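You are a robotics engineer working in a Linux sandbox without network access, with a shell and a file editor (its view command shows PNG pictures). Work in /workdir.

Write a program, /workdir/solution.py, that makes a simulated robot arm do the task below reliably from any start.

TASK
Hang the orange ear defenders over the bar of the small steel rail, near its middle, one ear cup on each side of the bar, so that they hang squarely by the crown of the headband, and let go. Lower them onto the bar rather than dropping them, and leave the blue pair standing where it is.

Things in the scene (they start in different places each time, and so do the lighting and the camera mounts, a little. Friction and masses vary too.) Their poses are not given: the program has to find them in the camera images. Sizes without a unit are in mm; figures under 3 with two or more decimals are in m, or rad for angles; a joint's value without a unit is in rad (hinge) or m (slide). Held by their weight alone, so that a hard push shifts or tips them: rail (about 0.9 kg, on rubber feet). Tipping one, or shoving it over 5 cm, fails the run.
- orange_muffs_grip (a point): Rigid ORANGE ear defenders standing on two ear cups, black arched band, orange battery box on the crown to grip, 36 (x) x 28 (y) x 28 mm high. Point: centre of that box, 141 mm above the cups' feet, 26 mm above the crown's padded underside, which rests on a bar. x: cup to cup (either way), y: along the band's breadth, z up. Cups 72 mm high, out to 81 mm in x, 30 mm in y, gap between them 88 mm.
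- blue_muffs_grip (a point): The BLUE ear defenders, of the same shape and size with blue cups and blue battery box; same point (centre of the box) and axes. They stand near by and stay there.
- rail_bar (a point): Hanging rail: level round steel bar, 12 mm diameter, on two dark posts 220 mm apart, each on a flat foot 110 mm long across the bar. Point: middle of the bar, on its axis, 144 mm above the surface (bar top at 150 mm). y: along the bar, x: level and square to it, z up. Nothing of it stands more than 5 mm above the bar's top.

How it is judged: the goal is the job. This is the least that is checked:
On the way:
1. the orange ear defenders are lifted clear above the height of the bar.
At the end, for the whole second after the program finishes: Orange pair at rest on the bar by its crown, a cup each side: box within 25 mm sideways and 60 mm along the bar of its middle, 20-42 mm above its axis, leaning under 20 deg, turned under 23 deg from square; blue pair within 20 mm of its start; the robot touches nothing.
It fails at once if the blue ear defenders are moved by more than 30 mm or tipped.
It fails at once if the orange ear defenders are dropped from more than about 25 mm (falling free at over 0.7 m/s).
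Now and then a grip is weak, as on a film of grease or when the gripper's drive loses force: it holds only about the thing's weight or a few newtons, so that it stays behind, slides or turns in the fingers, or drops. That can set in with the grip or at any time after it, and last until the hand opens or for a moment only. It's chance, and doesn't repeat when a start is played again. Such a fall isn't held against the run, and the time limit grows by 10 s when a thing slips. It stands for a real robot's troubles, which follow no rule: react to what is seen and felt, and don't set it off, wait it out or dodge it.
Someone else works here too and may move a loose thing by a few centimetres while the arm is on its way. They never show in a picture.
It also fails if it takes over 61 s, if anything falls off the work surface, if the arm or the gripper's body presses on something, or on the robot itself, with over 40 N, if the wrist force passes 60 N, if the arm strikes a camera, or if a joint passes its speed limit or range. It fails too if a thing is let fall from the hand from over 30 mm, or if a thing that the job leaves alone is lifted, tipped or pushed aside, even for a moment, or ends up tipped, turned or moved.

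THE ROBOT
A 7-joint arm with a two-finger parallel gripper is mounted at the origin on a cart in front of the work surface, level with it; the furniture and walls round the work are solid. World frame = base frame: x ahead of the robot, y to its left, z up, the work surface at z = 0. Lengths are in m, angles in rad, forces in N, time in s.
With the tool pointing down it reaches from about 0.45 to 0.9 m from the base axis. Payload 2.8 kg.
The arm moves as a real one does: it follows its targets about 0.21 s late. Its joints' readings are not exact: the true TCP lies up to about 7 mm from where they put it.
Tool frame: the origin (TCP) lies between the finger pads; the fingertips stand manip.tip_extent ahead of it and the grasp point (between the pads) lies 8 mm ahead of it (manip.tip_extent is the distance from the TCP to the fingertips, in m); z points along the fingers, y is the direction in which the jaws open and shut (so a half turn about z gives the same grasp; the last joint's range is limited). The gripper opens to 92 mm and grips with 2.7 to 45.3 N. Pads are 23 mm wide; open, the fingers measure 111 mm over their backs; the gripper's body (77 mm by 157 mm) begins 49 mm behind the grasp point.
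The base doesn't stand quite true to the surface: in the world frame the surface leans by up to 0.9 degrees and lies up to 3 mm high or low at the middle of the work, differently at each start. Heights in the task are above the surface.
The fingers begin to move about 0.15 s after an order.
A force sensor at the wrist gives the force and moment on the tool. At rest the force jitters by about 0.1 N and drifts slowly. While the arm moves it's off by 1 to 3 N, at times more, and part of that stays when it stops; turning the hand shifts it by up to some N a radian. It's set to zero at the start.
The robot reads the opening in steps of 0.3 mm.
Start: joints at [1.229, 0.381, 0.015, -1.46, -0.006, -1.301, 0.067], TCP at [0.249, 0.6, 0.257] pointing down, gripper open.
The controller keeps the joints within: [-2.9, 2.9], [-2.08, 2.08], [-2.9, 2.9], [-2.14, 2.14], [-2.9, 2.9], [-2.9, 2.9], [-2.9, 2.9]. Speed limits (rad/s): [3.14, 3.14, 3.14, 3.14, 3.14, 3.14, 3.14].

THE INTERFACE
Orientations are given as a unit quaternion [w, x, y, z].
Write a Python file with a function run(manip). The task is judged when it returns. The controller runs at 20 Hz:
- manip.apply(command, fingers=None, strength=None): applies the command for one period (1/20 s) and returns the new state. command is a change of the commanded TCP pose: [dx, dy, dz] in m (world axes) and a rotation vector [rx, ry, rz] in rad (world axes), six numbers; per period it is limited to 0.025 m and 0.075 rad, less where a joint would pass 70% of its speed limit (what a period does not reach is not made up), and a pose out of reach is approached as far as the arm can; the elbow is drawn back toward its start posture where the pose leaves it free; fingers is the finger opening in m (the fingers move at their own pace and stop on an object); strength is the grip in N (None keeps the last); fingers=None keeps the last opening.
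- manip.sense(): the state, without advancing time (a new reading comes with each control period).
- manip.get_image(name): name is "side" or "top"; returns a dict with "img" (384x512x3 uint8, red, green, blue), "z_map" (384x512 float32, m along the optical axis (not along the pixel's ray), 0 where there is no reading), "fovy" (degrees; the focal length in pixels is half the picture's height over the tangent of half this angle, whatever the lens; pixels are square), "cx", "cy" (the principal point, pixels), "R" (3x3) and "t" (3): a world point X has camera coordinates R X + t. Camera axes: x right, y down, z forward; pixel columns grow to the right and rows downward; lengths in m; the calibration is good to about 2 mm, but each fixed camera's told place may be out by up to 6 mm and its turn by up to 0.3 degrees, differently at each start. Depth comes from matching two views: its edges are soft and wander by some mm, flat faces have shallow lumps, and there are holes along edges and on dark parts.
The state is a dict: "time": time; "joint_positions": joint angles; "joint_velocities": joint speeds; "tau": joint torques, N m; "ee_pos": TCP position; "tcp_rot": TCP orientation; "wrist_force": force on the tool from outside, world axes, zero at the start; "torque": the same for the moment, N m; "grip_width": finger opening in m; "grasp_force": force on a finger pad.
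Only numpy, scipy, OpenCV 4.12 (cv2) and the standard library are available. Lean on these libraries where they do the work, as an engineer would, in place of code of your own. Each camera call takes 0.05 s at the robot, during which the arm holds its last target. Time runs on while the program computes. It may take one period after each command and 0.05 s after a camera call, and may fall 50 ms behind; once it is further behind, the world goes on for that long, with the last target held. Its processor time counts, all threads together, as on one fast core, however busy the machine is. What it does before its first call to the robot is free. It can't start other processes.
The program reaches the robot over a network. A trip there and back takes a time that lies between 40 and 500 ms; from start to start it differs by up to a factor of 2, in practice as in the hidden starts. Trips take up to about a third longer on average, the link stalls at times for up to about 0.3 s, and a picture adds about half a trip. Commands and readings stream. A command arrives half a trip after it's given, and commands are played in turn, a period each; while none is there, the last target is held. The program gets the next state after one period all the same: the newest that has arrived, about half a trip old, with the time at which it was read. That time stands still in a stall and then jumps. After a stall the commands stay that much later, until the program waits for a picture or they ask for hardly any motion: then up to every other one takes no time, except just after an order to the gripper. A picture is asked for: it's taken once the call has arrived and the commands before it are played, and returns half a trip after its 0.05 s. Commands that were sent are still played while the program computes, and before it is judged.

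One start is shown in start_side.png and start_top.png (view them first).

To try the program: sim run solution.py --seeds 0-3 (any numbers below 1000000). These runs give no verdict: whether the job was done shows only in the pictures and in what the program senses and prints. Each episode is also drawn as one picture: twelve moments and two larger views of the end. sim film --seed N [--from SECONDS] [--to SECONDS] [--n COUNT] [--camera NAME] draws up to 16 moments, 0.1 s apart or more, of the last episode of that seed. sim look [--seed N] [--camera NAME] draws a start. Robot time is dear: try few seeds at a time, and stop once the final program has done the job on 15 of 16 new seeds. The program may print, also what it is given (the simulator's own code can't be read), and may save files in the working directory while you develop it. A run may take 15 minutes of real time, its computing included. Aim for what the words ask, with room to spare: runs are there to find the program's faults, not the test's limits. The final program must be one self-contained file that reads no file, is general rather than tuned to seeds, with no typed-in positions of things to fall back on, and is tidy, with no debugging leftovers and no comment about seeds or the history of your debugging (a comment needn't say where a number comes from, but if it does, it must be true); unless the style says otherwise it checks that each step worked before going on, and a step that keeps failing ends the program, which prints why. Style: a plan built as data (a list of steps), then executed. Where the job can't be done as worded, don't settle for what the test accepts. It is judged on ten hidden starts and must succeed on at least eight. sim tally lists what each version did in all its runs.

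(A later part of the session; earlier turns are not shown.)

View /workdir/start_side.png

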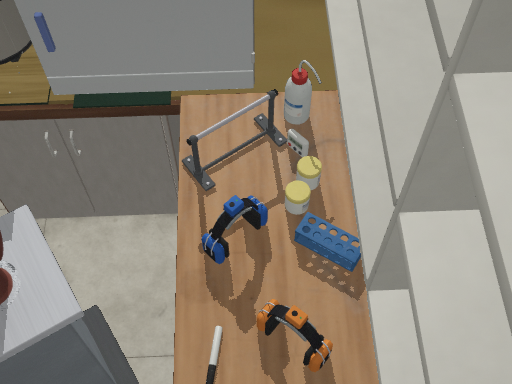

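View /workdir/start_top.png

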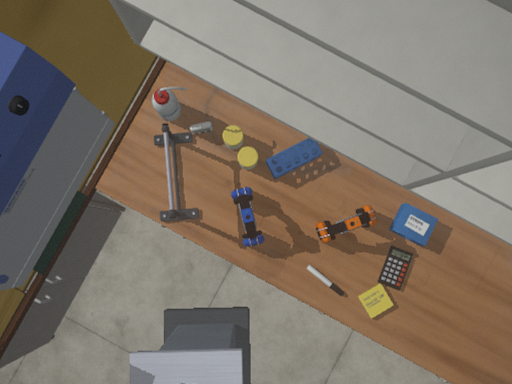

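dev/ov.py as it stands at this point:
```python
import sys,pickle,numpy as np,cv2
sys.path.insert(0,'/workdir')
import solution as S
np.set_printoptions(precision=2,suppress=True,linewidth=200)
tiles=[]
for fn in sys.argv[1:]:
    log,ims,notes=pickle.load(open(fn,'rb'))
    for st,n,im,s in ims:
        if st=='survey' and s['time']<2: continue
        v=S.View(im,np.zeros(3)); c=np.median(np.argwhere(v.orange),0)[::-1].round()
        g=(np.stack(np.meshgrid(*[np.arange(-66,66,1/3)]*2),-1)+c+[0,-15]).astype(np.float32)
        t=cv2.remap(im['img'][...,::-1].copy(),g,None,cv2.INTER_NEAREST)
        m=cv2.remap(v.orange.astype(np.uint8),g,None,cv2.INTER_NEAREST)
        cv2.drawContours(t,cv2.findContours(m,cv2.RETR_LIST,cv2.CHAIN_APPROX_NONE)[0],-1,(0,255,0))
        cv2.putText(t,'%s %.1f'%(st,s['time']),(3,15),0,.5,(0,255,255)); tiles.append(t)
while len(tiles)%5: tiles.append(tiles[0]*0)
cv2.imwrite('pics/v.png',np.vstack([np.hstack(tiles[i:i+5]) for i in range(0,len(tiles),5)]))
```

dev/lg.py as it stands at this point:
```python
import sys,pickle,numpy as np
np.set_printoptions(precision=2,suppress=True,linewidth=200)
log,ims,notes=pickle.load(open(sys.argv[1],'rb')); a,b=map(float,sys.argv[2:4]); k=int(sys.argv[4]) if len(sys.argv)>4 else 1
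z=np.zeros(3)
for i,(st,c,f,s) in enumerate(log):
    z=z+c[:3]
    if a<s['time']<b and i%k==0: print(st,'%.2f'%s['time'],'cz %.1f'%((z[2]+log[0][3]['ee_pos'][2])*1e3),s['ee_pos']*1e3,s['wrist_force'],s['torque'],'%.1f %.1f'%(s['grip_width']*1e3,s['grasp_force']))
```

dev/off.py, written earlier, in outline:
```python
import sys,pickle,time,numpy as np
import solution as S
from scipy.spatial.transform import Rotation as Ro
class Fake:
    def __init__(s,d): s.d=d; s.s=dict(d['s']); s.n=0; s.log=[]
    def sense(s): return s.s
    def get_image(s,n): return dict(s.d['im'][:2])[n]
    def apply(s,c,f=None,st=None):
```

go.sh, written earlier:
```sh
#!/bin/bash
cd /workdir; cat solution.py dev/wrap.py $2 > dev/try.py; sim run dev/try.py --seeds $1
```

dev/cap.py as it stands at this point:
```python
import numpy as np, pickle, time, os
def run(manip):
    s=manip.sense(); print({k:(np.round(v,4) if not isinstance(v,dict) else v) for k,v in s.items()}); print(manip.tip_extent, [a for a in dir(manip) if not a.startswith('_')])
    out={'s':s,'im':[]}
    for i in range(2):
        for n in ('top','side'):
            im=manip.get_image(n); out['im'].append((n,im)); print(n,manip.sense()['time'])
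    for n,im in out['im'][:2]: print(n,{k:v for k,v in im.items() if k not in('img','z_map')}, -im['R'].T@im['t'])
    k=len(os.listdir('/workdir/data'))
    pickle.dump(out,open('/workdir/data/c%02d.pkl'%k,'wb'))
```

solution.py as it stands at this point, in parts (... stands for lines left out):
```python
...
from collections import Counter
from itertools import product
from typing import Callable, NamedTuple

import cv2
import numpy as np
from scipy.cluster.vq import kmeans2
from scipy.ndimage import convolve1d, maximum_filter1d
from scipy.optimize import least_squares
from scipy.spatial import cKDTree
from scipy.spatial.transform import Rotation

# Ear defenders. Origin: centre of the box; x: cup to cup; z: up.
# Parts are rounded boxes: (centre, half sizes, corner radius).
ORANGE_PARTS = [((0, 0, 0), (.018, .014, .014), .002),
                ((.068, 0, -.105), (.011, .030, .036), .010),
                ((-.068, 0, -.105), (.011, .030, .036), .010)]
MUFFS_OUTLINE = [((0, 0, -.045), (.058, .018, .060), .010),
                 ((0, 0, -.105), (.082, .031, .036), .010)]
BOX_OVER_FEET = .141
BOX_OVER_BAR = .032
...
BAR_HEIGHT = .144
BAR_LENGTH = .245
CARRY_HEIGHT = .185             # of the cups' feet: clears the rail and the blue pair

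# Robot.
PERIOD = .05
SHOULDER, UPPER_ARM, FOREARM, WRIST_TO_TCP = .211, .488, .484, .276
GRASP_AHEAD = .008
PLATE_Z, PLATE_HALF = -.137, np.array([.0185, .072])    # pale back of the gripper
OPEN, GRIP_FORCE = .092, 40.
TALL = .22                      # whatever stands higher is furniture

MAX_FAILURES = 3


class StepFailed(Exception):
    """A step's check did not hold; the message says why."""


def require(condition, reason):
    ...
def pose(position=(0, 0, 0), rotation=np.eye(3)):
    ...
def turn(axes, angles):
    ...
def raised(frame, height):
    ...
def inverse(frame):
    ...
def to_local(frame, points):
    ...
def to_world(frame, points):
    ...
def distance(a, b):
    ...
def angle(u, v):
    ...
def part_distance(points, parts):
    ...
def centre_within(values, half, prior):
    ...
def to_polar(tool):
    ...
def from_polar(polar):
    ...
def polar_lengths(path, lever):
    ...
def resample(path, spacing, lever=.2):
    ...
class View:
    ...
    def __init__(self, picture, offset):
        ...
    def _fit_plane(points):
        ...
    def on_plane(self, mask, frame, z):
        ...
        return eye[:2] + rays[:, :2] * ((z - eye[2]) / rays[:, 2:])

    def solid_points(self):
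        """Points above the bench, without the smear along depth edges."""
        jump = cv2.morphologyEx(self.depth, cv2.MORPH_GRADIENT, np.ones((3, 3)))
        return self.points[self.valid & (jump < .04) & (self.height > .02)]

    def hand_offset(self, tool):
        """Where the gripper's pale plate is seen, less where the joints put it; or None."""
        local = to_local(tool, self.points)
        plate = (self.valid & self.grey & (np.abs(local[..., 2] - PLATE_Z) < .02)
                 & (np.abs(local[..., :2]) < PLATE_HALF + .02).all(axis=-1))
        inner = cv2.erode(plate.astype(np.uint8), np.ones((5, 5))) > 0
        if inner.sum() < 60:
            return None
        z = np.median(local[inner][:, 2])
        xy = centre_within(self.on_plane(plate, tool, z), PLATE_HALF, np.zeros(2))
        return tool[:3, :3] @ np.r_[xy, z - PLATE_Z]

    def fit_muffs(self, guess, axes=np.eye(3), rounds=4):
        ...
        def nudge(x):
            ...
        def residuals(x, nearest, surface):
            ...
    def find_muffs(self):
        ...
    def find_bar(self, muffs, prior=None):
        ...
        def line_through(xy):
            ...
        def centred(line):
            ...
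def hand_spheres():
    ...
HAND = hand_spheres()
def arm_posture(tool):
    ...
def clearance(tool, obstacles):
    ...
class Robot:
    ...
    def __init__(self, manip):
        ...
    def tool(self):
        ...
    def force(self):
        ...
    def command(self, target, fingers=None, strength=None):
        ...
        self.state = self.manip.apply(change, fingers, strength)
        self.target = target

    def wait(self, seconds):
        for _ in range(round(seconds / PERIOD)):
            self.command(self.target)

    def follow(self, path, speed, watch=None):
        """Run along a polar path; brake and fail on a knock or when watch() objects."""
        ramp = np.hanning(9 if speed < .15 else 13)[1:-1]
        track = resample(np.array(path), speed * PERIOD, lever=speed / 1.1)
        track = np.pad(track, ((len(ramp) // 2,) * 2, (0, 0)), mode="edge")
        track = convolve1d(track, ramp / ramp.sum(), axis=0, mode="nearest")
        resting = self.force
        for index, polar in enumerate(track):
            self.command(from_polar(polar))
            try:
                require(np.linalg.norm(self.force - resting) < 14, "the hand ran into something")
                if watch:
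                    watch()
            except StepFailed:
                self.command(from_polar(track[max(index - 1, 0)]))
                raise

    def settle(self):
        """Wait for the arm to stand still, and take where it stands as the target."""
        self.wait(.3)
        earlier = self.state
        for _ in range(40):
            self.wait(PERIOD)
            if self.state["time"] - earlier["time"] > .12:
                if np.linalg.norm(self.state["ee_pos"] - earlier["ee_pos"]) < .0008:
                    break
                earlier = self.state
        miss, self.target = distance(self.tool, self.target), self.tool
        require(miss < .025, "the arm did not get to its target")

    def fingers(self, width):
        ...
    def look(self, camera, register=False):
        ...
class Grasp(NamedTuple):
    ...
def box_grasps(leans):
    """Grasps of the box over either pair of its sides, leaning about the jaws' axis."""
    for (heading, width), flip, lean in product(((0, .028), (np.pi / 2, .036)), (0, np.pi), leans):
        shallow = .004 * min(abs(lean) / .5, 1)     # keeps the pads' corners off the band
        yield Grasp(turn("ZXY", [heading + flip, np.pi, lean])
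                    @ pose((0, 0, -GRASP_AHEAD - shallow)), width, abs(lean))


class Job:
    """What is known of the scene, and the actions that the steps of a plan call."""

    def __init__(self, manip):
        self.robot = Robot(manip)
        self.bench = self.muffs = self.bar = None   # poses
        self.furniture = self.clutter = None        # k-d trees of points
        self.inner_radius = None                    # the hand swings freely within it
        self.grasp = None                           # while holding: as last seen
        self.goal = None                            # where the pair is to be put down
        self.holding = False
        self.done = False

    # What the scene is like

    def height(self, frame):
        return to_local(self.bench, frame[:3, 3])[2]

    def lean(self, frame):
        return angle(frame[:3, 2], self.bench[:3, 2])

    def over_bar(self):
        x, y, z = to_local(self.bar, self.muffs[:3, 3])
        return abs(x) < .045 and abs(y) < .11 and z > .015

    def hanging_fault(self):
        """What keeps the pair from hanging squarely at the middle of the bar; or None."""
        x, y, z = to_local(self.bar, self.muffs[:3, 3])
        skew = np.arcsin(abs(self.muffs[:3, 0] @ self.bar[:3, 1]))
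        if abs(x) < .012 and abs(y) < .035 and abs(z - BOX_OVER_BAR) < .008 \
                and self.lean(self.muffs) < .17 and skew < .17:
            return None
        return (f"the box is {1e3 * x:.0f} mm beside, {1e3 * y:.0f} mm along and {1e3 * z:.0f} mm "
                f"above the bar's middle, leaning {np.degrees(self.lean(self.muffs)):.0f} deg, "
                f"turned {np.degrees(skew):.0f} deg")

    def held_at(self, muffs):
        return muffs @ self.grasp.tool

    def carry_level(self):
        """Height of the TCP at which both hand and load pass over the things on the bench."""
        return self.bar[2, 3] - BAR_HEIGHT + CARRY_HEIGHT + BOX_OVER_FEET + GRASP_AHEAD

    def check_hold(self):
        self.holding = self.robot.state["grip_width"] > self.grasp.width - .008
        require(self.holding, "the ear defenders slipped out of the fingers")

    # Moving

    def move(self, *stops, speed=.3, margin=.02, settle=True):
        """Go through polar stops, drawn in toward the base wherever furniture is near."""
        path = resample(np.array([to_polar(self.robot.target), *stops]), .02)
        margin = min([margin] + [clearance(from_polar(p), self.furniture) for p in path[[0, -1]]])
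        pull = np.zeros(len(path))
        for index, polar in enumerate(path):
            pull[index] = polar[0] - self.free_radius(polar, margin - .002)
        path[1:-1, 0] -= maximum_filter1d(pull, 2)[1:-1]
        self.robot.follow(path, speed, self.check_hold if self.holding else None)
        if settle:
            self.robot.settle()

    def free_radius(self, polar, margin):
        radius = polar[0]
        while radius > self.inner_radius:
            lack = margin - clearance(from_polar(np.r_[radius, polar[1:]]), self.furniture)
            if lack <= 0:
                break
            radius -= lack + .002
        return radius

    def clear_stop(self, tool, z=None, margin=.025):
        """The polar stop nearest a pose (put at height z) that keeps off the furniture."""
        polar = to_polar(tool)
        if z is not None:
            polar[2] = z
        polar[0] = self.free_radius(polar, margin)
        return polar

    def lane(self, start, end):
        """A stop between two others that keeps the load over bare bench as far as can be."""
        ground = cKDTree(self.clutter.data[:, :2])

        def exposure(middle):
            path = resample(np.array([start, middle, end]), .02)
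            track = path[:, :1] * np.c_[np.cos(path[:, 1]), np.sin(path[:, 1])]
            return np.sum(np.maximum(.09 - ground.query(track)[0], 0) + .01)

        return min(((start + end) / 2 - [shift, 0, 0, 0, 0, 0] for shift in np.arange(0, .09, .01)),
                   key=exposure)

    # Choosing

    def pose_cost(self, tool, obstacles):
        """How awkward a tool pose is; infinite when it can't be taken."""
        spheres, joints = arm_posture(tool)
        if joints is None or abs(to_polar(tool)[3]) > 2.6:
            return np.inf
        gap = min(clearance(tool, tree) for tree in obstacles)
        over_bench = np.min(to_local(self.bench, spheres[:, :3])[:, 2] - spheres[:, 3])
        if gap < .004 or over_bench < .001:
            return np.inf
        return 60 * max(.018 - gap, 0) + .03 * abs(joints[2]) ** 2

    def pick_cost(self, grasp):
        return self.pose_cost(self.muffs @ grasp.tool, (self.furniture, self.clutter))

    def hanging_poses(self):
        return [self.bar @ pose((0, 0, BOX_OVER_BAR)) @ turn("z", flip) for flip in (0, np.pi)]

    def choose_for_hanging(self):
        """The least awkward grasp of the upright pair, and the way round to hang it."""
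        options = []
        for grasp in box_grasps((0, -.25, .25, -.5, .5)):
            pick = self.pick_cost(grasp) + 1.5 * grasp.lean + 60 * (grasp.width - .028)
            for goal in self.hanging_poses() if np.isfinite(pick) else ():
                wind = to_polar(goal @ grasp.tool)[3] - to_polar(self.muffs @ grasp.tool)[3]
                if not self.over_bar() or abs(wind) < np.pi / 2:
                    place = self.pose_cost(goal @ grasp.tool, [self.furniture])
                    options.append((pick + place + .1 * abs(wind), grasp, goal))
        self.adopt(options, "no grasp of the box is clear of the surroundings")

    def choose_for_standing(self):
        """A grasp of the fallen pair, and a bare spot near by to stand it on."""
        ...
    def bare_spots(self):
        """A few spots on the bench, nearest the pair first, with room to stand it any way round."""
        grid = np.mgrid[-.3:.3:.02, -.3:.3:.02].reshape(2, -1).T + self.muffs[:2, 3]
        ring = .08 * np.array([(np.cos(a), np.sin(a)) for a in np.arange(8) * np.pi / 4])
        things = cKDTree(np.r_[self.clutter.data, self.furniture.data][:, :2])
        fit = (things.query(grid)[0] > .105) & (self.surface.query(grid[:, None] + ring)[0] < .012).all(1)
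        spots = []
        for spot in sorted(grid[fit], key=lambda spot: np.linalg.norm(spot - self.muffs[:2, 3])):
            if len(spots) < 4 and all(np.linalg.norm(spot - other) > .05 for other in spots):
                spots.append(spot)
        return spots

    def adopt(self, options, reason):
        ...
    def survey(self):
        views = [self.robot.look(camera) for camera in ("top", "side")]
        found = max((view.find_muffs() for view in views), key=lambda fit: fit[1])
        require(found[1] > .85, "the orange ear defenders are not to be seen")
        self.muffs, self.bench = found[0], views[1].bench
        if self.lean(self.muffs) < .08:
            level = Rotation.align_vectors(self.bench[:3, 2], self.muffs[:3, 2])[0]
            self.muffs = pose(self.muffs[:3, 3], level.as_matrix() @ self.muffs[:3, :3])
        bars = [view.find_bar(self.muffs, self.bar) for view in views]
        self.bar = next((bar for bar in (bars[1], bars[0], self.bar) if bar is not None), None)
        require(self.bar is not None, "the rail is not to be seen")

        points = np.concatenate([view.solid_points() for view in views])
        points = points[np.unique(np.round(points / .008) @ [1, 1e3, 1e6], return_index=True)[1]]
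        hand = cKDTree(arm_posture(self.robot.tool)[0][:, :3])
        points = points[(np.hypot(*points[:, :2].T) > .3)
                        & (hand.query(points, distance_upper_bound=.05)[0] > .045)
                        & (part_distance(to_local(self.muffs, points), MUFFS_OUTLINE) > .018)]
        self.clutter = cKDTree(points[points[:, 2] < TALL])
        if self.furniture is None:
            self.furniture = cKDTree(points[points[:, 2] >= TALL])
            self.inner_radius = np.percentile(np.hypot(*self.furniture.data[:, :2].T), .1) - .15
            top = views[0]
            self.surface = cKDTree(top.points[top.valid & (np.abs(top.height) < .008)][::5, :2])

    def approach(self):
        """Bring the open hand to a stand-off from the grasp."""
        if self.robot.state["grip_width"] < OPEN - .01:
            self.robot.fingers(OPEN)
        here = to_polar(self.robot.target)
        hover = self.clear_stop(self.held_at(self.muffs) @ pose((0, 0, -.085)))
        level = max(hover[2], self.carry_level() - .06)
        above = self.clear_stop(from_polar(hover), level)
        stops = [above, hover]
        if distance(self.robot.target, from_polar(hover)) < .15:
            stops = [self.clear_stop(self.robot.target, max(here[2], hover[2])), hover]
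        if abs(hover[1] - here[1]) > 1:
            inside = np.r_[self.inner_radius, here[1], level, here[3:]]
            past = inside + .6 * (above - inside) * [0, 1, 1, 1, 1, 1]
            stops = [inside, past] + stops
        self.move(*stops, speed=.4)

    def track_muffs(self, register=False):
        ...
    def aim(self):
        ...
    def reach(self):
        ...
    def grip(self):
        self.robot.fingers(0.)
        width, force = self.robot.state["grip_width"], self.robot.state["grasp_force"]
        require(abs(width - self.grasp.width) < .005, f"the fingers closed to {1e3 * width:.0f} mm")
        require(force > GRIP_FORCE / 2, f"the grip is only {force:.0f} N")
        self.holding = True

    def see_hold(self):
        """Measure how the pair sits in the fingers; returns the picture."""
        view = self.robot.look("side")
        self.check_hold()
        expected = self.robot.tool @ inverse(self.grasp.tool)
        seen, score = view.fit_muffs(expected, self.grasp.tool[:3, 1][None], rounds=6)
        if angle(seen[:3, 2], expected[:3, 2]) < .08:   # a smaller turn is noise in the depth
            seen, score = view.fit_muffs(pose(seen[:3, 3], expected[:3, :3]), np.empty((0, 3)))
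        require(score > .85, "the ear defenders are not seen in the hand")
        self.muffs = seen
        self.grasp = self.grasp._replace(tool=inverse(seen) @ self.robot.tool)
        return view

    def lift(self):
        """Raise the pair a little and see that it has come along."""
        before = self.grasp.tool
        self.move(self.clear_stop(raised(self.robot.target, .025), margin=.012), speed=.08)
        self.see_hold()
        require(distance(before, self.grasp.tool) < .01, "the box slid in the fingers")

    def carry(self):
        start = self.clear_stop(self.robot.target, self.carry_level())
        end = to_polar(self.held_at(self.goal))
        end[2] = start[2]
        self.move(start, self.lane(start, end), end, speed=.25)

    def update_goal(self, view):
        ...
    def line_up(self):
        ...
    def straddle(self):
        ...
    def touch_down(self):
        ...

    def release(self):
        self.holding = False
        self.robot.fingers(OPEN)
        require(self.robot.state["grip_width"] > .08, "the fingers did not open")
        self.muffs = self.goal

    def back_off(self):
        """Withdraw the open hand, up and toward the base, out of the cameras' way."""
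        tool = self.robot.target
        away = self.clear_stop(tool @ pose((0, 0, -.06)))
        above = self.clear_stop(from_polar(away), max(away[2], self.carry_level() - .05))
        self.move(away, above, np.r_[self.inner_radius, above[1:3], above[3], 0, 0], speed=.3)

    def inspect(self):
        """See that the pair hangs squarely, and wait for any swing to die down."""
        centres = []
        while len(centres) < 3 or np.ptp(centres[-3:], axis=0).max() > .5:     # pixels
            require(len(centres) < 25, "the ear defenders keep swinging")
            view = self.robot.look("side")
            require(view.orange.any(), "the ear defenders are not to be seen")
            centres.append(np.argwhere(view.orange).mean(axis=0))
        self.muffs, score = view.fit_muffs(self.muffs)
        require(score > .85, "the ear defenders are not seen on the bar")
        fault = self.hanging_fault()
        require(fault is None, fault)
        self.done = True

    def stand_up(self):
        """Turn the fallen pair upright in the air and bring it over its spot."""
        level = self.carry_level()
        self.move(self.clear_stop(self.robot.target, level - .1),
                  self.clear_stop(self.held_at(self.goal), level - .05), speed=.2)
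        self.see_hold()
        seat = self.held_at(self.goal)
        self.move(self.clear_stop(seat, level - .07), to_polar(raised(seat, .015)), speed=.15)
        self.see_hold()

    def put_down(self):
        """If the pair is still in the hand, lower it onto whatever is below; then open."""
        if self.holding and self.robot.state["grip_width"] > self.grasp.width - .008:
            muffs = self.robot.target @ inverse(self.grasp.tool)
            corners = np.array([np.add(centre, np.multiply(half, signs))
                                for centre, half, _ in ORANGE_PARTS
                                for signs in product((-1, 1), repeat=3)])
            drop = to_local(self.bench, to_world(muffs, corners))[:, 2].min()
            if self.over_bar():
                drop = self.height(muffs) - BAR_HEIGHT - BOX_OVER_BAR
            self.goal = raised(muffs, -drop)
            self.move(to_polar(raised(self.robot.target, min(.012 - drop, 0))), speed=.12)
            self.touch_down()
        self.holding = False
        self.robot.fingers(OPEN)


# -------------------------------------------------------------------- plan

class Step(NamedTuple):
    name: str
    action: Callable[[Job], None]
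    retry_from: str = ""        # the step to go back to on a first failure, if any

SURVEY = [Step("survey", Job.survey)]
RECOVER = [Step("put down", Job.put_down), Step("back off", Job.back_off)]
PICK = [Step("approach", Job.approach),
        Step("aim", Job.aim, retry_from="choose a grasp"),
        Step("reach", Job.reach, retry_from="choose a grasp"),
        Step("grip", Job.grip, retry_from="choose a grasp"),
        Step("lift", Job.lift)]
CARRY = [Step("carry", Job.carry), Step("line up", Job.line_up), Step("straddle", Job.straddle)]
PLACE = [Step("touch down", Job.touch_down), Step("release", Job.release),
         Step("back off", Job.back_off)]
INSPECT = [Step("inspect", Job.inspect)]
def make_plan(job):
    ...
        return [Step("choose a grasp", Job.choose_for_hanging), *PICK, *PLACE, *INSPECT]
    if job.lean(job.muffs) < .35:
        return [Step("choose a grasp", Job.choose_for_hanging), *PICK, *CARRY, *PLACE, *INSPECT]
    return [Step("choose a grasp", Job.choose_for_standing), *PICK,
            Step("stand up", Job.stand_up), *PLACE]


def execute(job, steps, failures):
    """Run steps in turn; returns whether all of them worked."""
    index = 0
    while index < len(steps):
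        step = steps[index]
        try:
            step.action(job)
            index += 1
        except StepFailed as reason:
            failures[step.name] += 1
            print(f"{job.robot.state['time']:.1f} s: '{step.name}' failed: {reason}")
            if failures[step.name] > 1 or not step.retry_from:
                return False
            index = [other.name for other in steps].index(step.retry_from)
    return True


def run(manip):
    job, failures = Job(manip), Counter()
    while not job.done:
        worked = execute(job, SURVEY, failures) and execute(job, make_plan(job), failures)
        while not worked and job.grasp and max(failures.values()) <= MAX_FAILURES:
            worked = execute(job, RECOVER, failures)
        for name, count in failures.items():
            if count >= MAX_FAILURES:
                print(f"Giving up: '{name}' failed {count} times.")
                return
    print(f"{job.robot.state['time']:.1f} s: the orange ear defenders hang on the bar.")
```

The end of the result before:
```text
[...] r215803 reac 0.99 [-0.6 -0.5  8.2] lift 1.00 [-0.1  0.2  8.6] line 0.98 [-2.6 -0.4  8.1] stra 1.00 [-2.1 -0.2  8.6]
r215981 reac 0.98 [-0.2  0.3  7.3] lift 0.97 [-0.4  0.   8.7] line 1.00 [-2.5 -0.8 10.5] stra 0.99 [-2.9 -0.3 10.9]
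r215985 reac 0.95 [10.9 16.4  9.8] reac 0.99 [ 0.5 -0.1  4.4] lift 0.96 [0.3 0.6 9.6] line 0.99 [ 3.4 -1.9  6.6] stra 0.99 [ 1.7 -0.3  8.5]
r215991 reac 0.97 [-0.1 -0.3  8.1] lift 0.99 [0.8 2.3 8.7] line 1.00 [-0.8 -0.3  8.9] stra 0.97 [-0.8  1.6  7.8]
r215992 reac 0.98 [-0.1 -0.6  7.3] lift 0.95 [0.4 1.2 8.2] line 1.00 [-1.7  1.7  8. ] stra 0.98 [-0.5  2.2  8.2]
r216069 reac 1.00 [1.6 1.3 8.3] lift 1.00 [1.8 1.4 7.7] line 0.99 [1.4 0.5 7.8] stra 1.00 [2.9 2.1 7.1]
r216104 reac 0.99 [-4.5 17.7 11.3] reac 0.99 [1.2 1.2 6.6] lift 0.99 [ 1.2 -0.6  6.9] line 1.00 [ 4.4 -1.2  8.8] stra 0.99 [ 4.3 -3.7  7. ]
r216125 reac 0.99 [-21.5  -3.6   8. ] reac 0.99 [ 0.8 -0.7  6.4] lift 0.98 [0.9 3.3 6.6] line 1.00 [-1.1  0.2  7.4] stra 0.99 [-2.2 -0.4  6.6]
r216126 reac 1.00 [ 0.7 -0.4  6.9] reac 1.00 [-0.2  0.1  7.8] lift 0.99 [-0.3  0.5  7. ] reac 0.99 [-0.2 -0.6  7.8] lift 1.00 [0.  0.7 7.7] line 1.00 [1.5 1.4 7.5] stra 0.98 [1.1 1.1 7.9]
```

```bash
cd /workdir; sed -i 's/score > \.85/score > MIN_SCORE/; s/score > \.9:/score > MIN_SCORE:/; s/found\[1\] > \.85/found[1] > MIN_SCORE/; s/^MAX_FAILURES = 3/MIN_SCORE = .82                 # share of the orange pixels that a pose must explain\nMAX_FAILURES = 3/' solution.py
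cat > dev/drop.py <<'E'
def _drop(job):
    del HOOK['carry']
    m=job.robot.manip; orig=m.apply; n=[0]; at=30+int(abs(m.ims[0][2]['t'][0])*1e6)%20
    def ap(c,f=None,st=None):
        n[0]+=1
        if n[0]==at: f=.04; print('inject drop',at)
        if n[0]==at+5: f=0.
        return orig(c,f,st)
    m.apply=ap
HOOK['carry']=_drop
E
dev/go.sh 4-5 dev/drop.py
```

```text
seed 4: ran (40.38 s, 1.05 s of it while the program computed)
  peaks (forces smoothed over 0.04 s; joint_speed as a share of its limit): {'wrist_N': 19.79, 'joint_speed': 0.36}
  printed:
      0.6 survey muffs [ 525.4 -423.9  137.4][-71.4   0.3  -0.5] off [0. 0. 0.] bar [671.9  39.6 142. ][-83.7   0.2  -0.6]
      6.0 aim muffs [ 533.1 -422.9  141.5][-71.4   0.3  -0.5] off [-1.4 -0.5 -3. ]
      8.9 grip  w 0.0278 f 47.1
     10.6 lift  hold [-0.   2.5  6.8][  0.   0. 180.]
    inject drop 34
    13.2 s: 'carry' failed: the ear defenders slipped out of the fingers
     17.4 survey muffs [ 657.2 -375.7   59.3][ 11.4 -21.   86.8] off [-1.4 -0.5 -3. ] bar [675.1  40.4 144.8][-83.8   0.2  -0.6]
     17.4 choose a grasp  (0.036, 0.55) [ 0.   6.3 10.2][ -90.   -31.5 -180. ] goal [ 538.7 -336.   142.5][30.   0.5  0.4]
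     21.6 aim muffs [ 667.1 -370.2   65.9][ 12.2 -21.   86.8] off [-3.  -4.3 -5.2]
    23.3 s: 'reach' failed: the hand ran into something
     23.3 choose a grasp  (0.036, 0.55) [ 0.   6.3 10.2][ -90.   -31.5 -180. ] goal [ 548.6 -350.5  142.4][30.   0.5  0.4]
    24.0 s: 'approach' failed: the hand ran into something
     29.4 survey muffs [ 712.5 -383.9   73. ][-156.6   -0.7  -68.2] off [-3.  -4.3 -5.2] bar [674.6  44.3 146.7][-83.7   0.1  -0.6]
     29.4 choose a grasp  (0.036, 0.55) [ 0.   6.3 10.2][ -90.   -31.5 -180. ] goal [ 548.6 -350.5  142.4][30.   0.5  0.4]
    29.4 s: 'choose a grasp' failed: the fallen ear defenders can't be reached to stand them up
     32.6 survey muffs [ 712.  -381.7   74.1][-156.7   -1.7  -67.2] off [-3.  -4.3 -5.2] bar [674.6  44.3 146.7][-83.8   0.1  -0.6]
     32.6 choose a grasp  (0.036, 0.55) [ 0.   6.3 10.2][ -90.   -31.5 -180. ] goal [ 548.6 -350.5  142.4][30.   0.5  0.4]
    32.6 s: 'choose a grasp' failed: the fallen ear defenders can't be reached to stand them up
     36.2 survey muffs [ 721.9 -378.6   78.3][24.6  0.6 69.3] off [-3.  -4.3 -5.2] bar [674.7  44.2 146.9][-83.7   0.1  -0.6]
     36.2 choose a grasp  (0.036, 0.55) [ 0.   6.3 10.2][ -90.   -31.5 -180. ] goal [ 548.6 -350.5  142.4][30.   0.5  0.4]
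    36.2 s: 'choose a grasp' failed: the fallen ear defenders can't be reached to stand them up
    Giving up: 'choose a grasp' failed 3 times.
    /workdir/data/r216311_179044.pkl
seed 5: ran (21.83 s, 0.29 s of it while the program computed)
  peaks (forces smoothed over 0.04 s; joint_speed as a share of its limit): {'wrist_N': 3.87, 'joint_speed': 0.25}
  printed:
      0.7 survey muffs [ 463.  -221.8  136.9][-86.1   0.8   0. ] off [0. 0. 0.] bar [659.9  53.5 149.4][-75.4   0.8   0.2]
      5.7 aim muffs [ 465.6 -221.5  137. ][-86.    0.8   0. ] off [-2.4  0.4  4.4]
      9.0 grip  w 0.0278 f 40.3
     10.9 lift  hold [2.2 1.6 9. ][  0.   0. 180.]
    inject drop 46
     14.7 line up  bar [659.9  53.5 149.4][-75.4   0.8   0.2]
    14.7 s: 'line up' failed: the ear defenders slipped out of the fingers
     19.0 survey muffs [661.3  52.4 175.9][104.8  -0.8  -0.3] off [-2.4  0.4  4.4] bar [668.1  54.3 145.3][-75.4   0.8   0.3]
     20.4 inspect  rel [ 0.7 -7.5 31.3][-179.9   -0.5   -0.3]
    20.4 s: the orange ear defenders hang on the bar.
    /workdir/data/r216261_180156.pkl
seed 4 drawn, picture: /workdir/pics/film_19_4.png
seed 5 drawn, picture: /workdir/pics/film_19_5.png
2 run
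```

```bash
cd /workdir; python3 dev/ov.py data/r216311_179044.pkl; sim film --seed 4 --from 12.4 --to 14.2 --n 8; python3 dev/lg.py data/r216311_179044.pkl 22 25 2
```

View /workdir/pics/film_19_4.png

View /workdir/pics/v.png

```text
picture: /workdir/pics/part_1_4.png
reach 22.04 cz 105.1 [ 523.34 -366.55  110.91] [1.08 0.84 0.64] [-0.48  0.01 -0.03] 91.7 0.0
reach 22.14 cz 102.2 [ 523.98 -366.19  110.97] [1.03 0.58 0.57] [-0.49  0.02 -0.03] 91.7 0.0
reach 22.24 cz 99.1 [ 527.81 -366.22  111.21] [1.11 0.97 0.27] [-0.47  0.02 -0.01] 91.7 0.0
reach 22.34 cz 95.5 [ 534.94 -367.27  109.27] [1.29 0.28 0.31] [-0.49  0.01 -0.02] 91.7 0.0
reach 22.43 cz 91.8 [ 542.77 -367.58  106.78] [1.21 0.82 0.31] [-0.49  0.01 -0.02] 91.7 0.0
reach 22.54 cz 88.6 [ 554.9  -366.86  102.96] [1.27 1.09 0.25] [-0.49  0.01 -0.03] 91.7 0.0
reach 22.63 cz 85.9 [ 564.82 -365.56   99.9 ] [1.   0.36 1.06] [-0.48  0.01 -0.03] 91.7 0.0
reach 22.74 cz 82.8 [ 576.52 -363.8    96.12] [0.21 0.61 1.2 ] [-0.5   0.01 -0.04] 91.7 0.0
reach 22.83 cz 79.1 [ 586.73 -363.19   92.83] [0.21 0.22 0.62] [-0.49  0.   -0.03] 91.7 0.0
reach 22.94 cz 76.5 [ 598.73 -364.07   89.29] [ 1.36  0.1  -0.02] [-0.49  0.01 -0.02] 91.7 0.0
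reach 23.04 cz 75.0 [ 609.35 -365.61   86.2 ] [1.06 0.97 0.75] [-0.48  0.01 -0.03] 91.7 0.0
reach 23.13 cz 73.8 [ 616.48 -366.26   84.85] [-4.35  0.6   6.28] [0.25 0.18 0.62] 91.4 2.3
reach 23.24 cz 73.1 [ 626.7  -368.2    85.64] [-6.9  -0.09 12.77] [ 1.24 -0.03  1.07] 91.4 6.0
approach 23.32 cz 73.3 [ 636.12 -370.25   86.19] [-4.16  0.57 14.1 ] [ 1.62 -0.34  0.7 ] 91.4 6.3
approach 23.44 cz 73.7 [ 650.35 -367.83   84.41] [-10.47   5.08  13.93] [1.93 0.26 2.05] 91.4 8.2
approach 23.54 cz 75.9 [ 659.99 -370.76   84.46] [-2.05  3.16 14.75] [ 1.92 -0.55  0.53] 91.7 7.1
approach 23.64 cz 81.9 [ 666.14 -373.04   84.18] [ 2.59 -0.   13.44] [ 1.46 -0.79 -0.26] 91.7 5.2
approach 23.73 cz 92.2 [ 667.82 -373.23   84.14] [ 2.66 -0.78 13.97] [ 1.36 -0.79 -0.32] 91.7 4.9
approach 23.83 cz 104.8 [ 667.73 -372.91   83.98] [ 4.77 -1.77 16.5 ] [ 1.64 -0.98 -0.54] 91.7 6.1
approach 23.94 cz 118.5 [ 659.6  -368.25   80.94] [4.03 0.86 3.3 ] [ 0.05 -0.34 -0.31] 91.7 1.4
put down 24.02 cz 111.5 [ 644.98 -361.27   79.78] [ 2.48  1.57 -0.38] [-0.57 -0.01 -0.06] 91.7 0.0
put down 24.15 cz 111.5 [ 615.45 -348.88   90.55] [2.52 0.9  0.09] [-0.51 -0.02 -0.06] 91.7 0.0
put down 24.23 cz 111.5 [ 591.61 -339.3   100.89] [-0.04  2.17  0.34] [-0.43  0.05  0.06] 91.7 0.0
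put down 24.33 cz 111.5 [ 574.22 -335.44  108.15] [-0.03  0.69  0.76] [-0.48  0.02  0.03] 91.7 0.0
put down 24.45 cz 111.5 [ 567.75 -331.21  109.46] [1.04 0.87 0.21] [-0.48  0.   -0.01] 91.7 0.0
put down 24.54 cz 111.5 [ 565.35 -330.25  109.83] [0.64 0.93 0.67] [-0.49  0.01 -0.02] 91.7 0.0
put down 24.64 cz 111.5 [ 563.84 -330.22  110.28] [0.93 0.82 0.59] [-0.49  0.01 -0.03] 91.7 0.0
put down 24.75 cz 111.5 [ 562.87 -330.67  110.66] [1.27 0.65 0.37] [-0.49 -0.   -0.04] 91.7 0.0
back off 24.84 cz 111.5 [ 562.33 -331.17  110.96] [1.04 0.55 0.47] [-0.51 -0.   -0.02] 91.7 0.0
back off 24.94 cz 111.7 [ 562.23 -331.17  111.25] [1.06 0.54 0.41] [-0.49  0.   -0.03] 91.7 0.0
```

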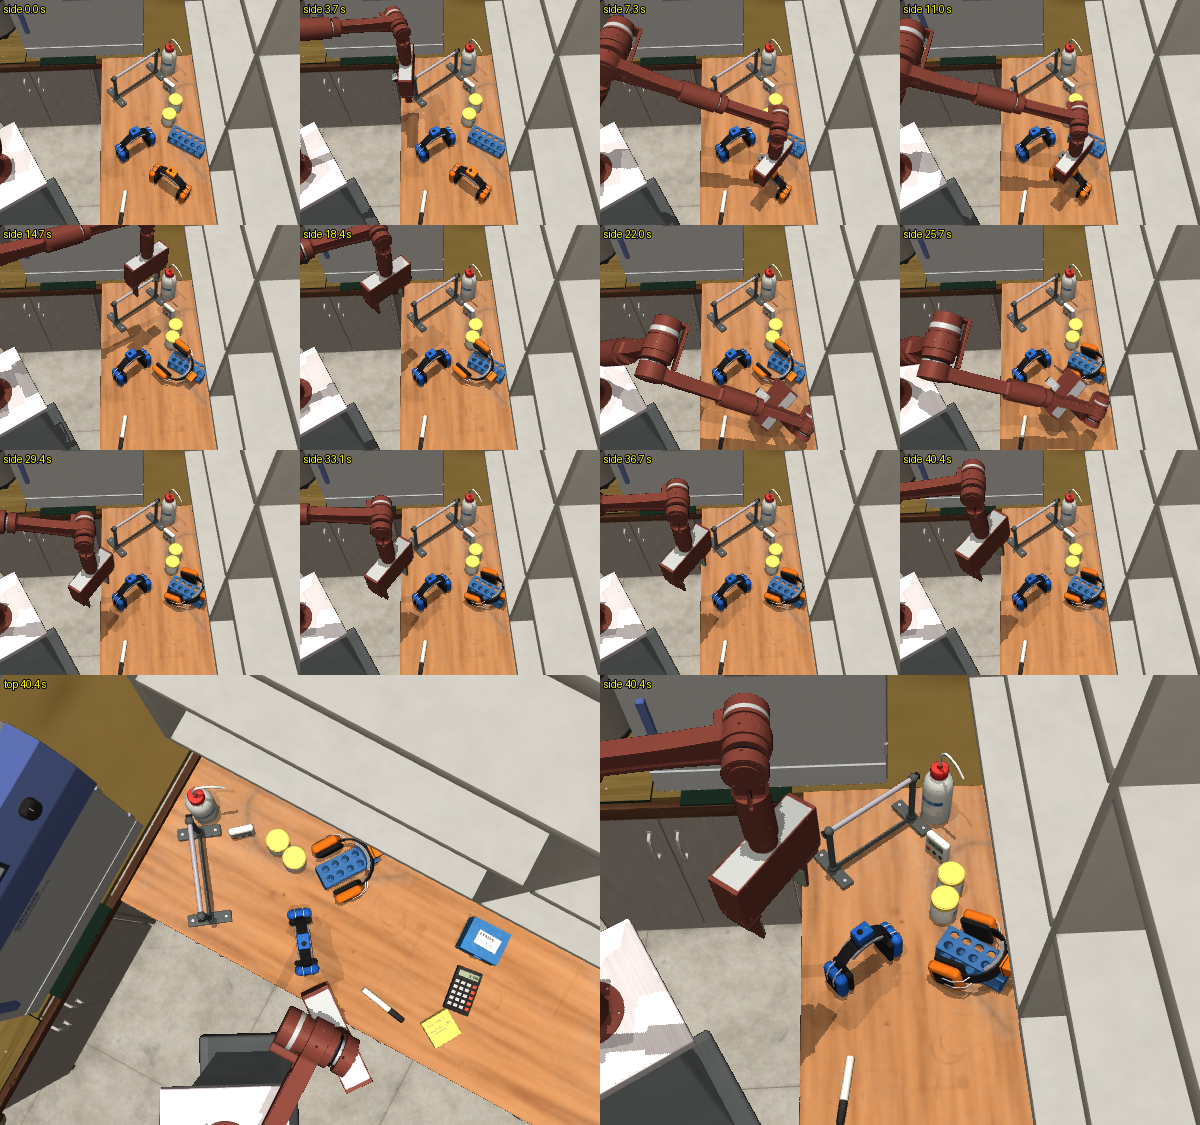

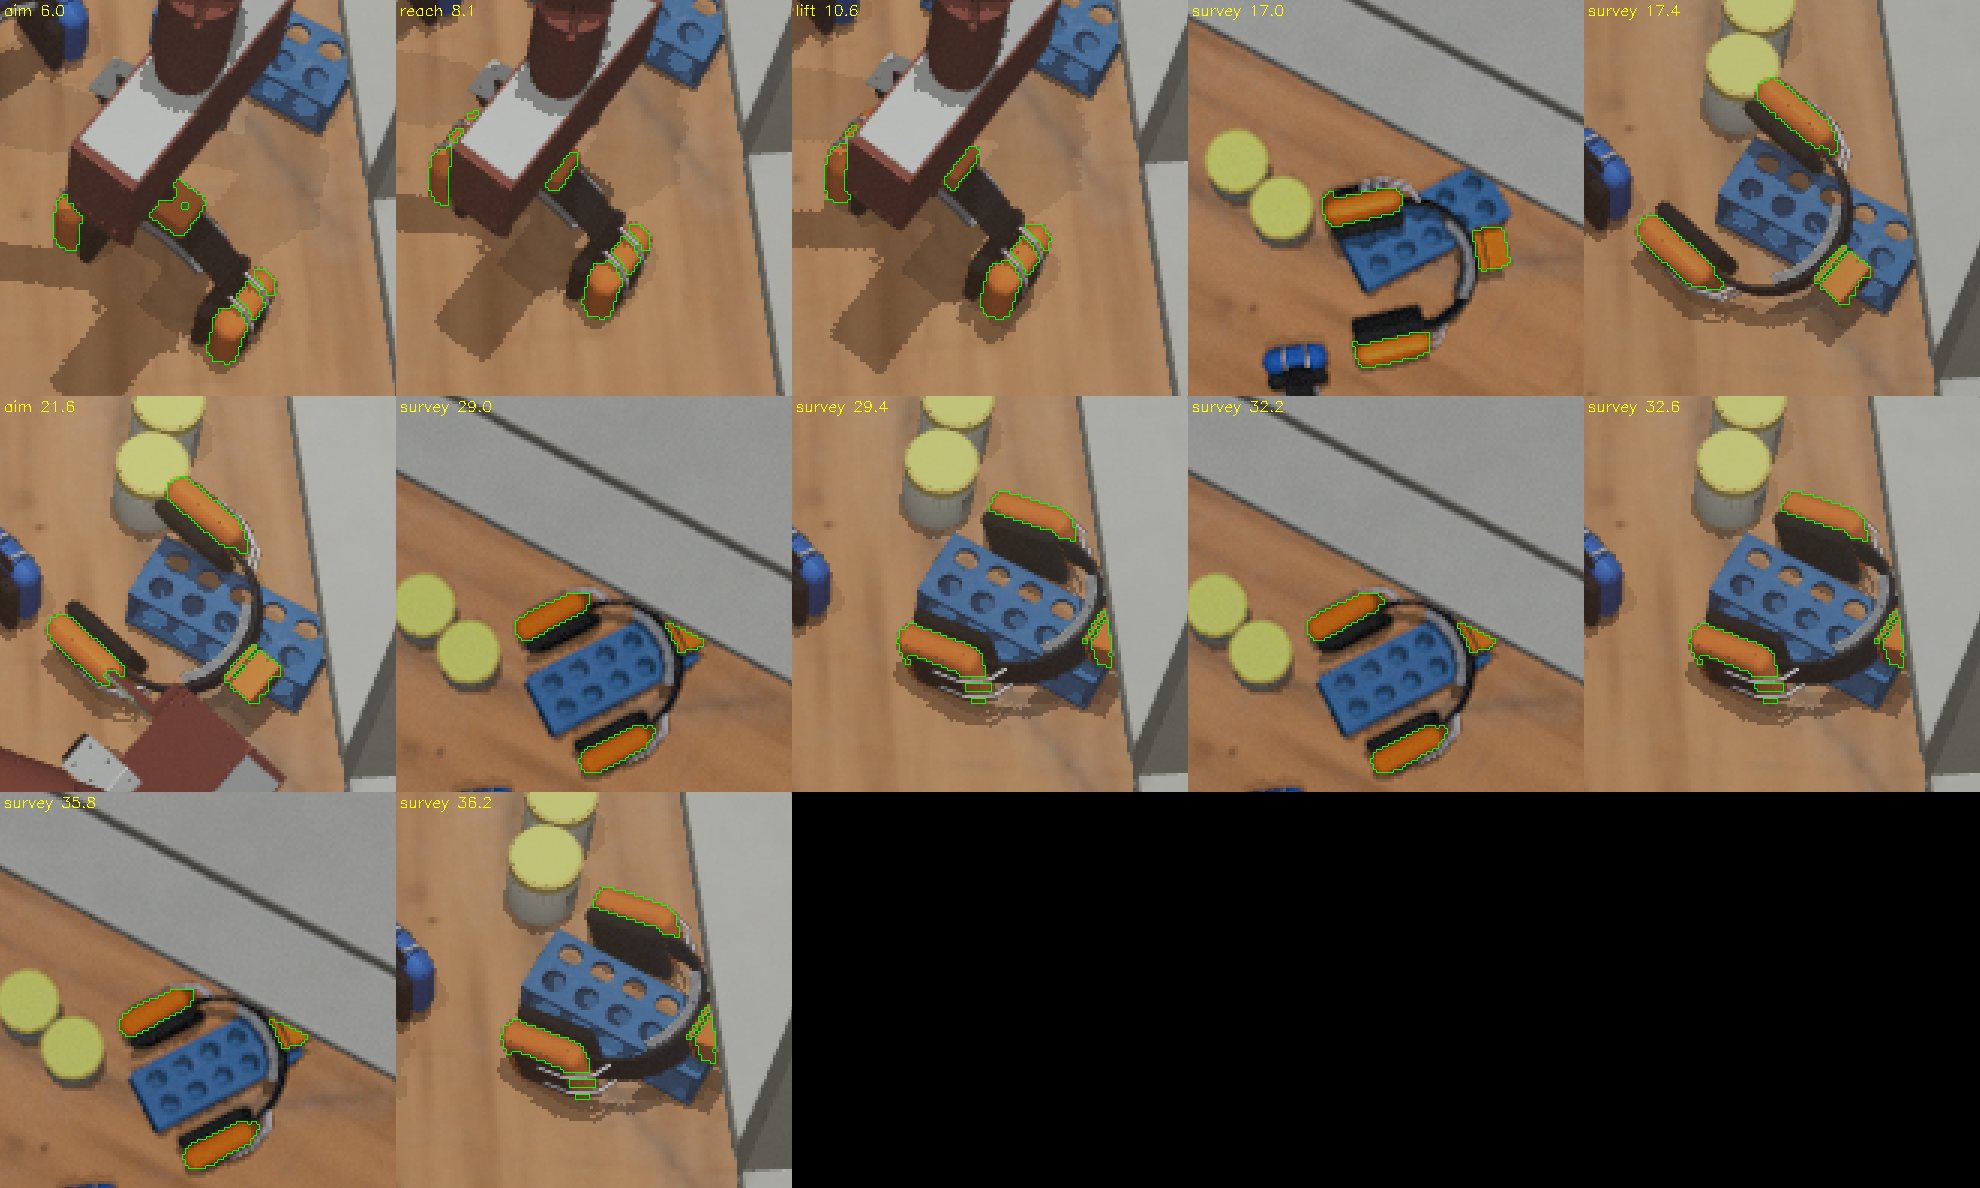

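```bash
cd /workdir; python3 - <<'E'
s=open('solution.py').read()
def rep(a,b):
    global s
    assert s.count(a)==1,a
    s=s.replace(a,b)
def between(a,b,new):
    global s
    i=s.index(a); j=s.index(b,i); s=s[:i]+new+s[j:]
rep("from scipy.spatial import cKDTree","from scipy.spatial import ConvexHull, cKDTree")
rep('''MAX_FAILURES = 3
''','''MAX_FAILURES = 3
TIME_LIMIT, REHANG_TIME = 61., 21.
''')
rep('''    def hand_offset(self, tool):''','''    def bench_outline(self):
        """The bench top's edges, as rows (a, b, c) with a x + b y + c < 0 inside."""
        level = (self.valid & (np.abs(self.height) < .01)).astype(np.uint8)
        labels = cv2.connectedComponents(cv2.morphologyEx(level, cv2.MORPH_OPEN, np.ones((5, 5))))[1]
        largest = labels == np.bincount(labels[labels > 0]).argmax()
        return ConvexHull(self.points[largest][::5, :2]).equations

    def hand_offset(self, tool):''')
between('''    def follow(self''','''    def settle(self''','''    def follow(self, path, speed, watch=None):
        """Run along a polar path, calling watch() each period; back out of a knock."""
        ramp = np.hanning(9 if speed < .15 else 13)[1:-1]
        track = resample(np.array(path), speed * PERIOD, lever=speed / TURN_RATE)
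        track = np.pad(track, ((len(ramp) // 2,) * 2, (0, 0)), mode="edge")
        track = convolve1d(track, ramp / ramp.sum(), axis=0, mode="nearest")
        resting = self.force
        for index, polar in enumerate(track):
            self.command(from_polar(polar))
            if np.linalg.norm(self.force - resting) > KNOCK:
                for polar in track[max(index - 14, 0):index][::-1]:
                    self.command(from_polar(polar))
                self.settle()
                raise StepFailed("the hand ran into something")
            if watch:
                watch()

''')
rep('''OPEN, GRIP_FORCE = .092, 40.
''','''OPEN, GRIP_FORCE = .092, 40.
TURN_RATE = 1.1
KNOCK = 12.                     # a change of wrist force that free motion doesn't cause
''')
rep('''        self.furniture = self.clutter = None        # k-d trees of points
''','''        self.edges = None                           # of the bench top
        self.furniture = self.clutter = None        # k-d trees of points
        self.footprints = None                      # the clutter seen from above
''')
rep('''        self.holding = False
        self.done''','''        self.refuge = None                          # where it can go if something is amiss
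        self.holding = False
        self.done''')
rep('''    def height(self, frame):
        return to_local(self.bench, frame[:3, 3])[2]
''','''    def room(self, spots):
        """Distance from spots on the bench to the nearest thing or edge."""
        to_edge = -(spots @ self.edges[:, :2].T + self.edges[:, 2]).max(axis=1)
        return np.minimum(to_edge, self.footprints.query(spots)[0])
''')
rep('''    # Moving
''','''    def check_grip_force(self):
        force = self.robot.state["grasp_force"]
        require(force > GRIP_FORCE / 3, f"the grip is only {force:.0f} N")

    # Moving
''')
rep("speed=.3, margin=.02, settle=True):","speed, watch=None):")
rep("min([margin] + [clearance(","min([.02] + [clearance(")
rep('''        self.robot.follow(path, speed, self.check_hold if self.holding else None)
        if settle:
            self.robot.settle()
''','''        self.robot.follow(path, speed, watch or (self.check_hold if self.holding else None))
        self.robot.settle()
''')
between('''    def lane(self''','''    # Choosing''','''    def lane(self, start, end):
        """Stops between two others that turn the load first and keep it over bare bench."""
        def stops(shifts):
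            between = start + np.outer((.12, .35, .65), end - start)
            between[:, 0] -= shifts
            between[:, 3] = np.clip(end[3] + end[1] - between[:, 1], -2.6, 2.6)
            return between

        def exposure(between):
            path = resample(np.array([start, *between, end]), .01, lever=0)
            track = path[:, :1] * np.c_[np.cos(path[:, 1]), np.sin(path[:, 1])]
            return np.sum(np.maximum(.09 - self.room(track), 0) + .03)

        return min(map(stops, product((0, .03), *[(-.02, 0, .02, .04, .06, .08)] * 2)), key=exposure)

''')
between('''    def pick_cost(self''','''    def hanging_poses''','''    def pick_cost(self, grasp):
        """How awkward it is to reach in for a grasp; a slanting hand needs room to rise too."""
        tool = self.muffs @ grasp.tool
        way = [tool, tool @ pose((0, 0, -.04))]
        if self.fallen():
            hover = tool @ pose((0, 0, -STAND_OFF))
            way += [hover, raised(hover, .07), raised(tool, .05), raised(tool, .1)]
        worst = 0
        for stop in way:
            worst = max(worst, self.pose_cost(stop, (self.furniture, self.clutter)))
            if np.isinf(worst):
                break
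        return worst

''')
rep("pose((0, 0, -.085))","pose((0, 0, -STAND_OFF))")
rep('''GRASP_AHEAD = .008
''','''GRASP_AHEAD = .008
STAND_OFF = .08
''')
rep('''    def hanging_fault(self):''','''    def fallen(self):
        return self.lean(self.muffs) > (.7 if self.over_bar() else .35)

    def hanging_fault(self):''')
between('''        ring = .08''','''        spots = []''','''        fit = self.room(grid) > .1
''')
between('''        if self.furniture is None:''','''    def approach''','''        self.footprints = cKDTree(self.clutter.data[:, :2])
        if self.furniture is None:
            self.furniture = cKDTree(points[points[:, 2] >= TALL])
            self.inner_radius = np.percentile(np.hypot(*self.furniture.data[:, :2].T), .1) - .15
            self.edges = views[0].bench_outline()
        if self.over_bar():
            self.await_rest()

    def await_rest(self):
        """Wait for any swing to die down, then update the pose."""
        centres = []
        while len(centres) < 3 or np.ptp(centres[-3:], axis=0).max() > .6:     # pixels
            require(len(centres) < 20, "the ear defenders keep swinging")
            view = self.robot.look("side")
            require(view.orange.any(), "the ear defenders are not to be seen")
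            centres.append(np.argwhere(view.orange).mean(axis=0))
        self.muffs, score = view.fit_muffs(self.muffs)
        require(score > MIN_SCORE, "the ear defenders are not seen on the bar")

''')
between('''        width, force = self.robot''','''    def see_hold''','''        width = self.robot.state["grip_width"]
        require(abs(width - self.grasp.width) < .005, f"the fingers closed to {1e3 * width:.0f} mm")
        self.check_grip_force()
        self.holding, self.refuge = True, self.muffs

''')
rep('''"the box slid in the fingers")
''','''"the box slid in the fingers")
        self.check_grip_force()
''')
rep('''        self.move(start, self.lane(start, end), end, speed=.25)
''','''
        def watch():
            self.check_hold()
            if abs(to_polar(self.robot.target)[1] - to_polar(self.refuge)[1]) < .1:
                self.check_grip_force()         # further on, the bar is the nearer support

        self.move(start, *self.lane(start, end), end, speed=.25, watch=watch)
''')
rep('''to_polar(self.refuge)[1]) < .1''','''start[1]) < .1''')
between('''    def back_off(self''','''# -------------------------------------------------------------------- plan''','''    def back_off(self):
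        """Withdraw the open hand up and toward the base, out of the cameras' way."""
        here = to_polar(self.robot.target)
        level = self.carry_level() - .05
        if here[0] < self.inner_radius + .02 and here[2] > level - .02:
            aside = .35 if here[1] > to_polar(self.muffs)[1] else -.35
            self.move(here + [0, aside, 0, 0, 0, 0], speed=.3)
            return
        away = self.clear_stop(self.robot.target @ pose((0, 0, -.06 if here[2] < level else 0)))
        above = self.clear_stop(from_polar(away), max(away[2], level))
        self.move(away, above, np.r_[self.inner_radius, above[1:4], 0, 0], speed=.3)

    def inspect(self):
        self.await_rest()
        fault = self.hanging_fault()
        require(fault is None, fault)
        self.done = True

    def stand_up(self):
        """Turn the fallen pair upright in the air and bring it down over its spot."""
        level = self.carry_level()
        self.move(self.clear_stop(self.robot.target, level - .06),
                  self.clear_stop(self.held_at(self.goal), level), speed=.2)
        self.refuge = self.goal
        self.see_hold()
        seat = self.held_at(self.goal)
        self.move(self.clear_stop(seat, level - .02), to_polar(raised(seat, .015)), speed=.2)
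        self.see_hold()

    def put_down(self):
        """Set the pair down if it is still in the hand, on the bar or at its refuge; open."""
        robot = self.robot
        robot.settle()
        self.holding &= robot.state["grip_width"] > self.grasp.width - .008
        if self.holding:
            self.muffs = robot.tool @ inverse(self.grasp.tool)
            if not self.over_bar() or distance(self.muffs, self.refuge) < .04:
                self.goal = self.refuge
            seat = self.held_at(self.goal)
            if distance(robot.tool, seat) > .004:
                above = self.clear_stop(seat, max(robot.tool[2, 3], seat[2, 3] + .012))
                self.move(above, to_polar(raised(seat, .012)), speed=.18)
                self.touch_down()
        self.holding = False
        if robot.state["grip_width"] < OPEN - .01:
            robot.fingers(OPEN)


''')
between('''CARRY = [''','''def execute''','''CARRY = [Step("carry", Job.carry), Step("line up", Job.line_up)]
PLACE = [Step("touch down", Job.touch_down), Step("release", Job.release),
         Step("back off", Job.back_off)]
INSPECT = [Step("inspect", Job.inspect)]
HANG = [Step("straddle", Job.straddle), *PLACE, *INSPECT]


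def make_plan(job):
    """The steps that lead on from the scene as last surveyed; none if time is too short."""
    if job.fallen():
        return [Step("choose a grasp", Job.choose_for_standing), *PICK,
                Step("stand up", Job.stand_up), *PLACE]
    choose = Step("choose a grasp", Job.choose_for_hanging)
    if not job.over_bar():
        return [choose, *PICK, *CARRY, *HANG]
    if job.hanging_fault() is None:
        return INSPECT
    return [choose, *PICK, *HANG] if job.robot.state["time"] < TIME_LIMIT - REHANG_TIME else []


''')
s=s[:s.index('def run(manip)')]+'''def run(manip):
    job, failures = Job(manip), Counter()
    while not job.done:
        worked = execute(job, SURVEY, failures)
        if worked:
            plan = make_plan(job)
            if not plan:
                print(f"Giving up: no time is left to hang them again; {job.hanging_fault()}.")
                return
            worked = execute(job, plan, failures)
        if not worked and job.grasp:
            while not execute(job, RECOVER, failures) and max(failures.values()) < MAX_FAILURES:
                pass
        for name, count in failures.items():
            if count >= MAX_FAILURES:
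                print(f"Giving up: '{name}' failed {count} times.")
                return
    print(f"{job.robot.state['time']:.1f} s: the orange ear defenders hang on the bar.")
'''
open('solution.py','w').write(s)
E
cat > dev/off2.py <<'E'
from off import *
import cv2
for k in range(6):
    f=Fake(pickle.load(open('data/c%02d.pkl'%k,'rb'))); j=S.Job(f); j.survey(); j.choose_for_hanging()
    a=S.to_polar(j.held_at(j.muffs)); b=S.to_polar(j.held_at(j.goal)); t=time.process_time(); l=j.lane(a,b)
    print(k,j.grasp[1:],a[:4],l[:,0],l[:,3],b[:4],'%.2f'%(time.process_time()-t), j.room(l[:,:1]*np.c_[np.cos(l[:,1]),np.sin(l[:,1])]))
    if k in(1,4,5):
      m0=j.muffs; res=[]
      for xy in (m0[:2,3],(.58,-.32),(.57,-.07)):
        row=''
        for h in np.arange(8)*np.pi/4:
            j.muffs=j.bench@S.pose((*xy,.03))@S.turn('ZX',[h,np.pi/2])@S.pose((0,0,.07)); t=time.process_time()
            try: j.choose_for_standing(); row+=' %.2f(%.1fs)'%(j.grasp.lean,time.process_time()-t)
            except S.StepFailed: row+='  -- (%.1fs)'%(time.process_time()-t)
        print('    ',np.array(xy),row)
E
OMP_NUM_THREADS=1 OPENBLAS_NUM_THREADS=1 python3 dev/off2.py
```

```text
0 (0.028, 0) [ 0.693 -0.717  0.143 -0.553] [0.654 0.649 0.628] [-0.491 -0.663 -0.887] [ 0.624  0.03   0.18  -1.149] 0.03 [0.133 0.051 0.066]
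1 (0.028, 0) [ 0.643 -0.691  0.145 -0.788] [0.643 0.662 0.621] [-0.853 -1.023 -1.245] [ 0.64   0.05   0.189 -1.505] 0.03 [0.103 0.04  0.077]
     [ 0.496 -0.41 ]  1.55(0.3s) 1.55(0.2s) 1.55(0.2s) 1.05(0.5s) 1.05(0.6s) 1.30(0.2s) 1.05(0.5s) 0.80(0.4s)
     [ 0.58 -0.32]  1.55(0.2s)  -- (0.0s)  -- (0.0s)  -- (0.0s)  -- (0.0s)  -- (0.0s) 1.30(0.3s) 0.80(0.5s)
     [ 0.57 -0.07]   -- (0.0s) 1.30(0.2s) 1.30(0.2s)  -- (0.0s)  -- (0.0s)  -- (0.0s)  -- (0.0s) 1.55(0.2s)
2 (0.028, 0) [ 0.689 -0.731  0.143 -0.014] [0.654 0.654 0.622] [-0.225 -0.411 -0.655] [ 0.648  0.082  0.175 -0.939] 0.03 [0.144 0.044 0.067]
3 (0.028, 0) [ 0.642 -0.663  0.143  0.595] [0.643 0.666 0.629] [2.212 2.049 1.837] [0.654 0.043 0.184 1.59 ] 0.03 [0.095 0.026 0.065]
4 (0.028, 0) [ 0.675 -0.679  0.145 -0.567] [0.675 0.655 0.614] [-0.871 -1.041 -1.262] [ 0.673  0.059  0.182 -1.52 ] 0.03 [0.107 0.025 0.075]
     [ 0.525 -0.424]   -- (0.1s)  -- (0.0s)  -- (0.0s) 1.55(0.4s) 1.30(0.3s) 1.30(0.1s) 1.05(0.3s) 0.80(0.4s)
     [ 0.58 -0.32]  1.55(0.2s)  -- (0.0s)  -- (0.0s)  -- (0.0s)  -- (0.0s)  -- (0.0s) 1.30(0.1s) 0.80(0.4s)
     [ 0.57 -0.07]  1.55(0.3s) 1.30(0.3s) 1.30(0.1s)  -- (0.0s)  -- (0.0s)  -- (0.0s) 1.55(0.1s) 1.30(0.3s)
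5 (0.028, 0) [ 0.513 -0.447  0.145 -1.056] [0.531 0.545 0.63 ] [-0.932 -1.053 -1.211] [ 0.662  0.08   0.189 -1.395] 0.02 [0.115 0.116 0.095]
     [ 0.463 -0.222]  1.30(0.2s) 1.30(0.2s) 1.30(0.3s) 0.80(0.3s) 1.55(0.1s)  -- (0.0s)  -- (0.0s) 1.55(0.3s)
     [ 0.58 -0.32]   -- (0.0s)  -- (0.0s)  -- (0.0s)  -- (0.0s) 1.05(0.3s) 1.30(0.1s)  -- (0.0s) 1.55(0.1s)
     [ 0.57 -0.07]  0.80(0.4s) 1.30(0.3s) 1.30(0.2s)  -- (0.0s)  -- (0.0s)  -- (0.0s) 1.55(0.1s) 1.30(0.3s)
```

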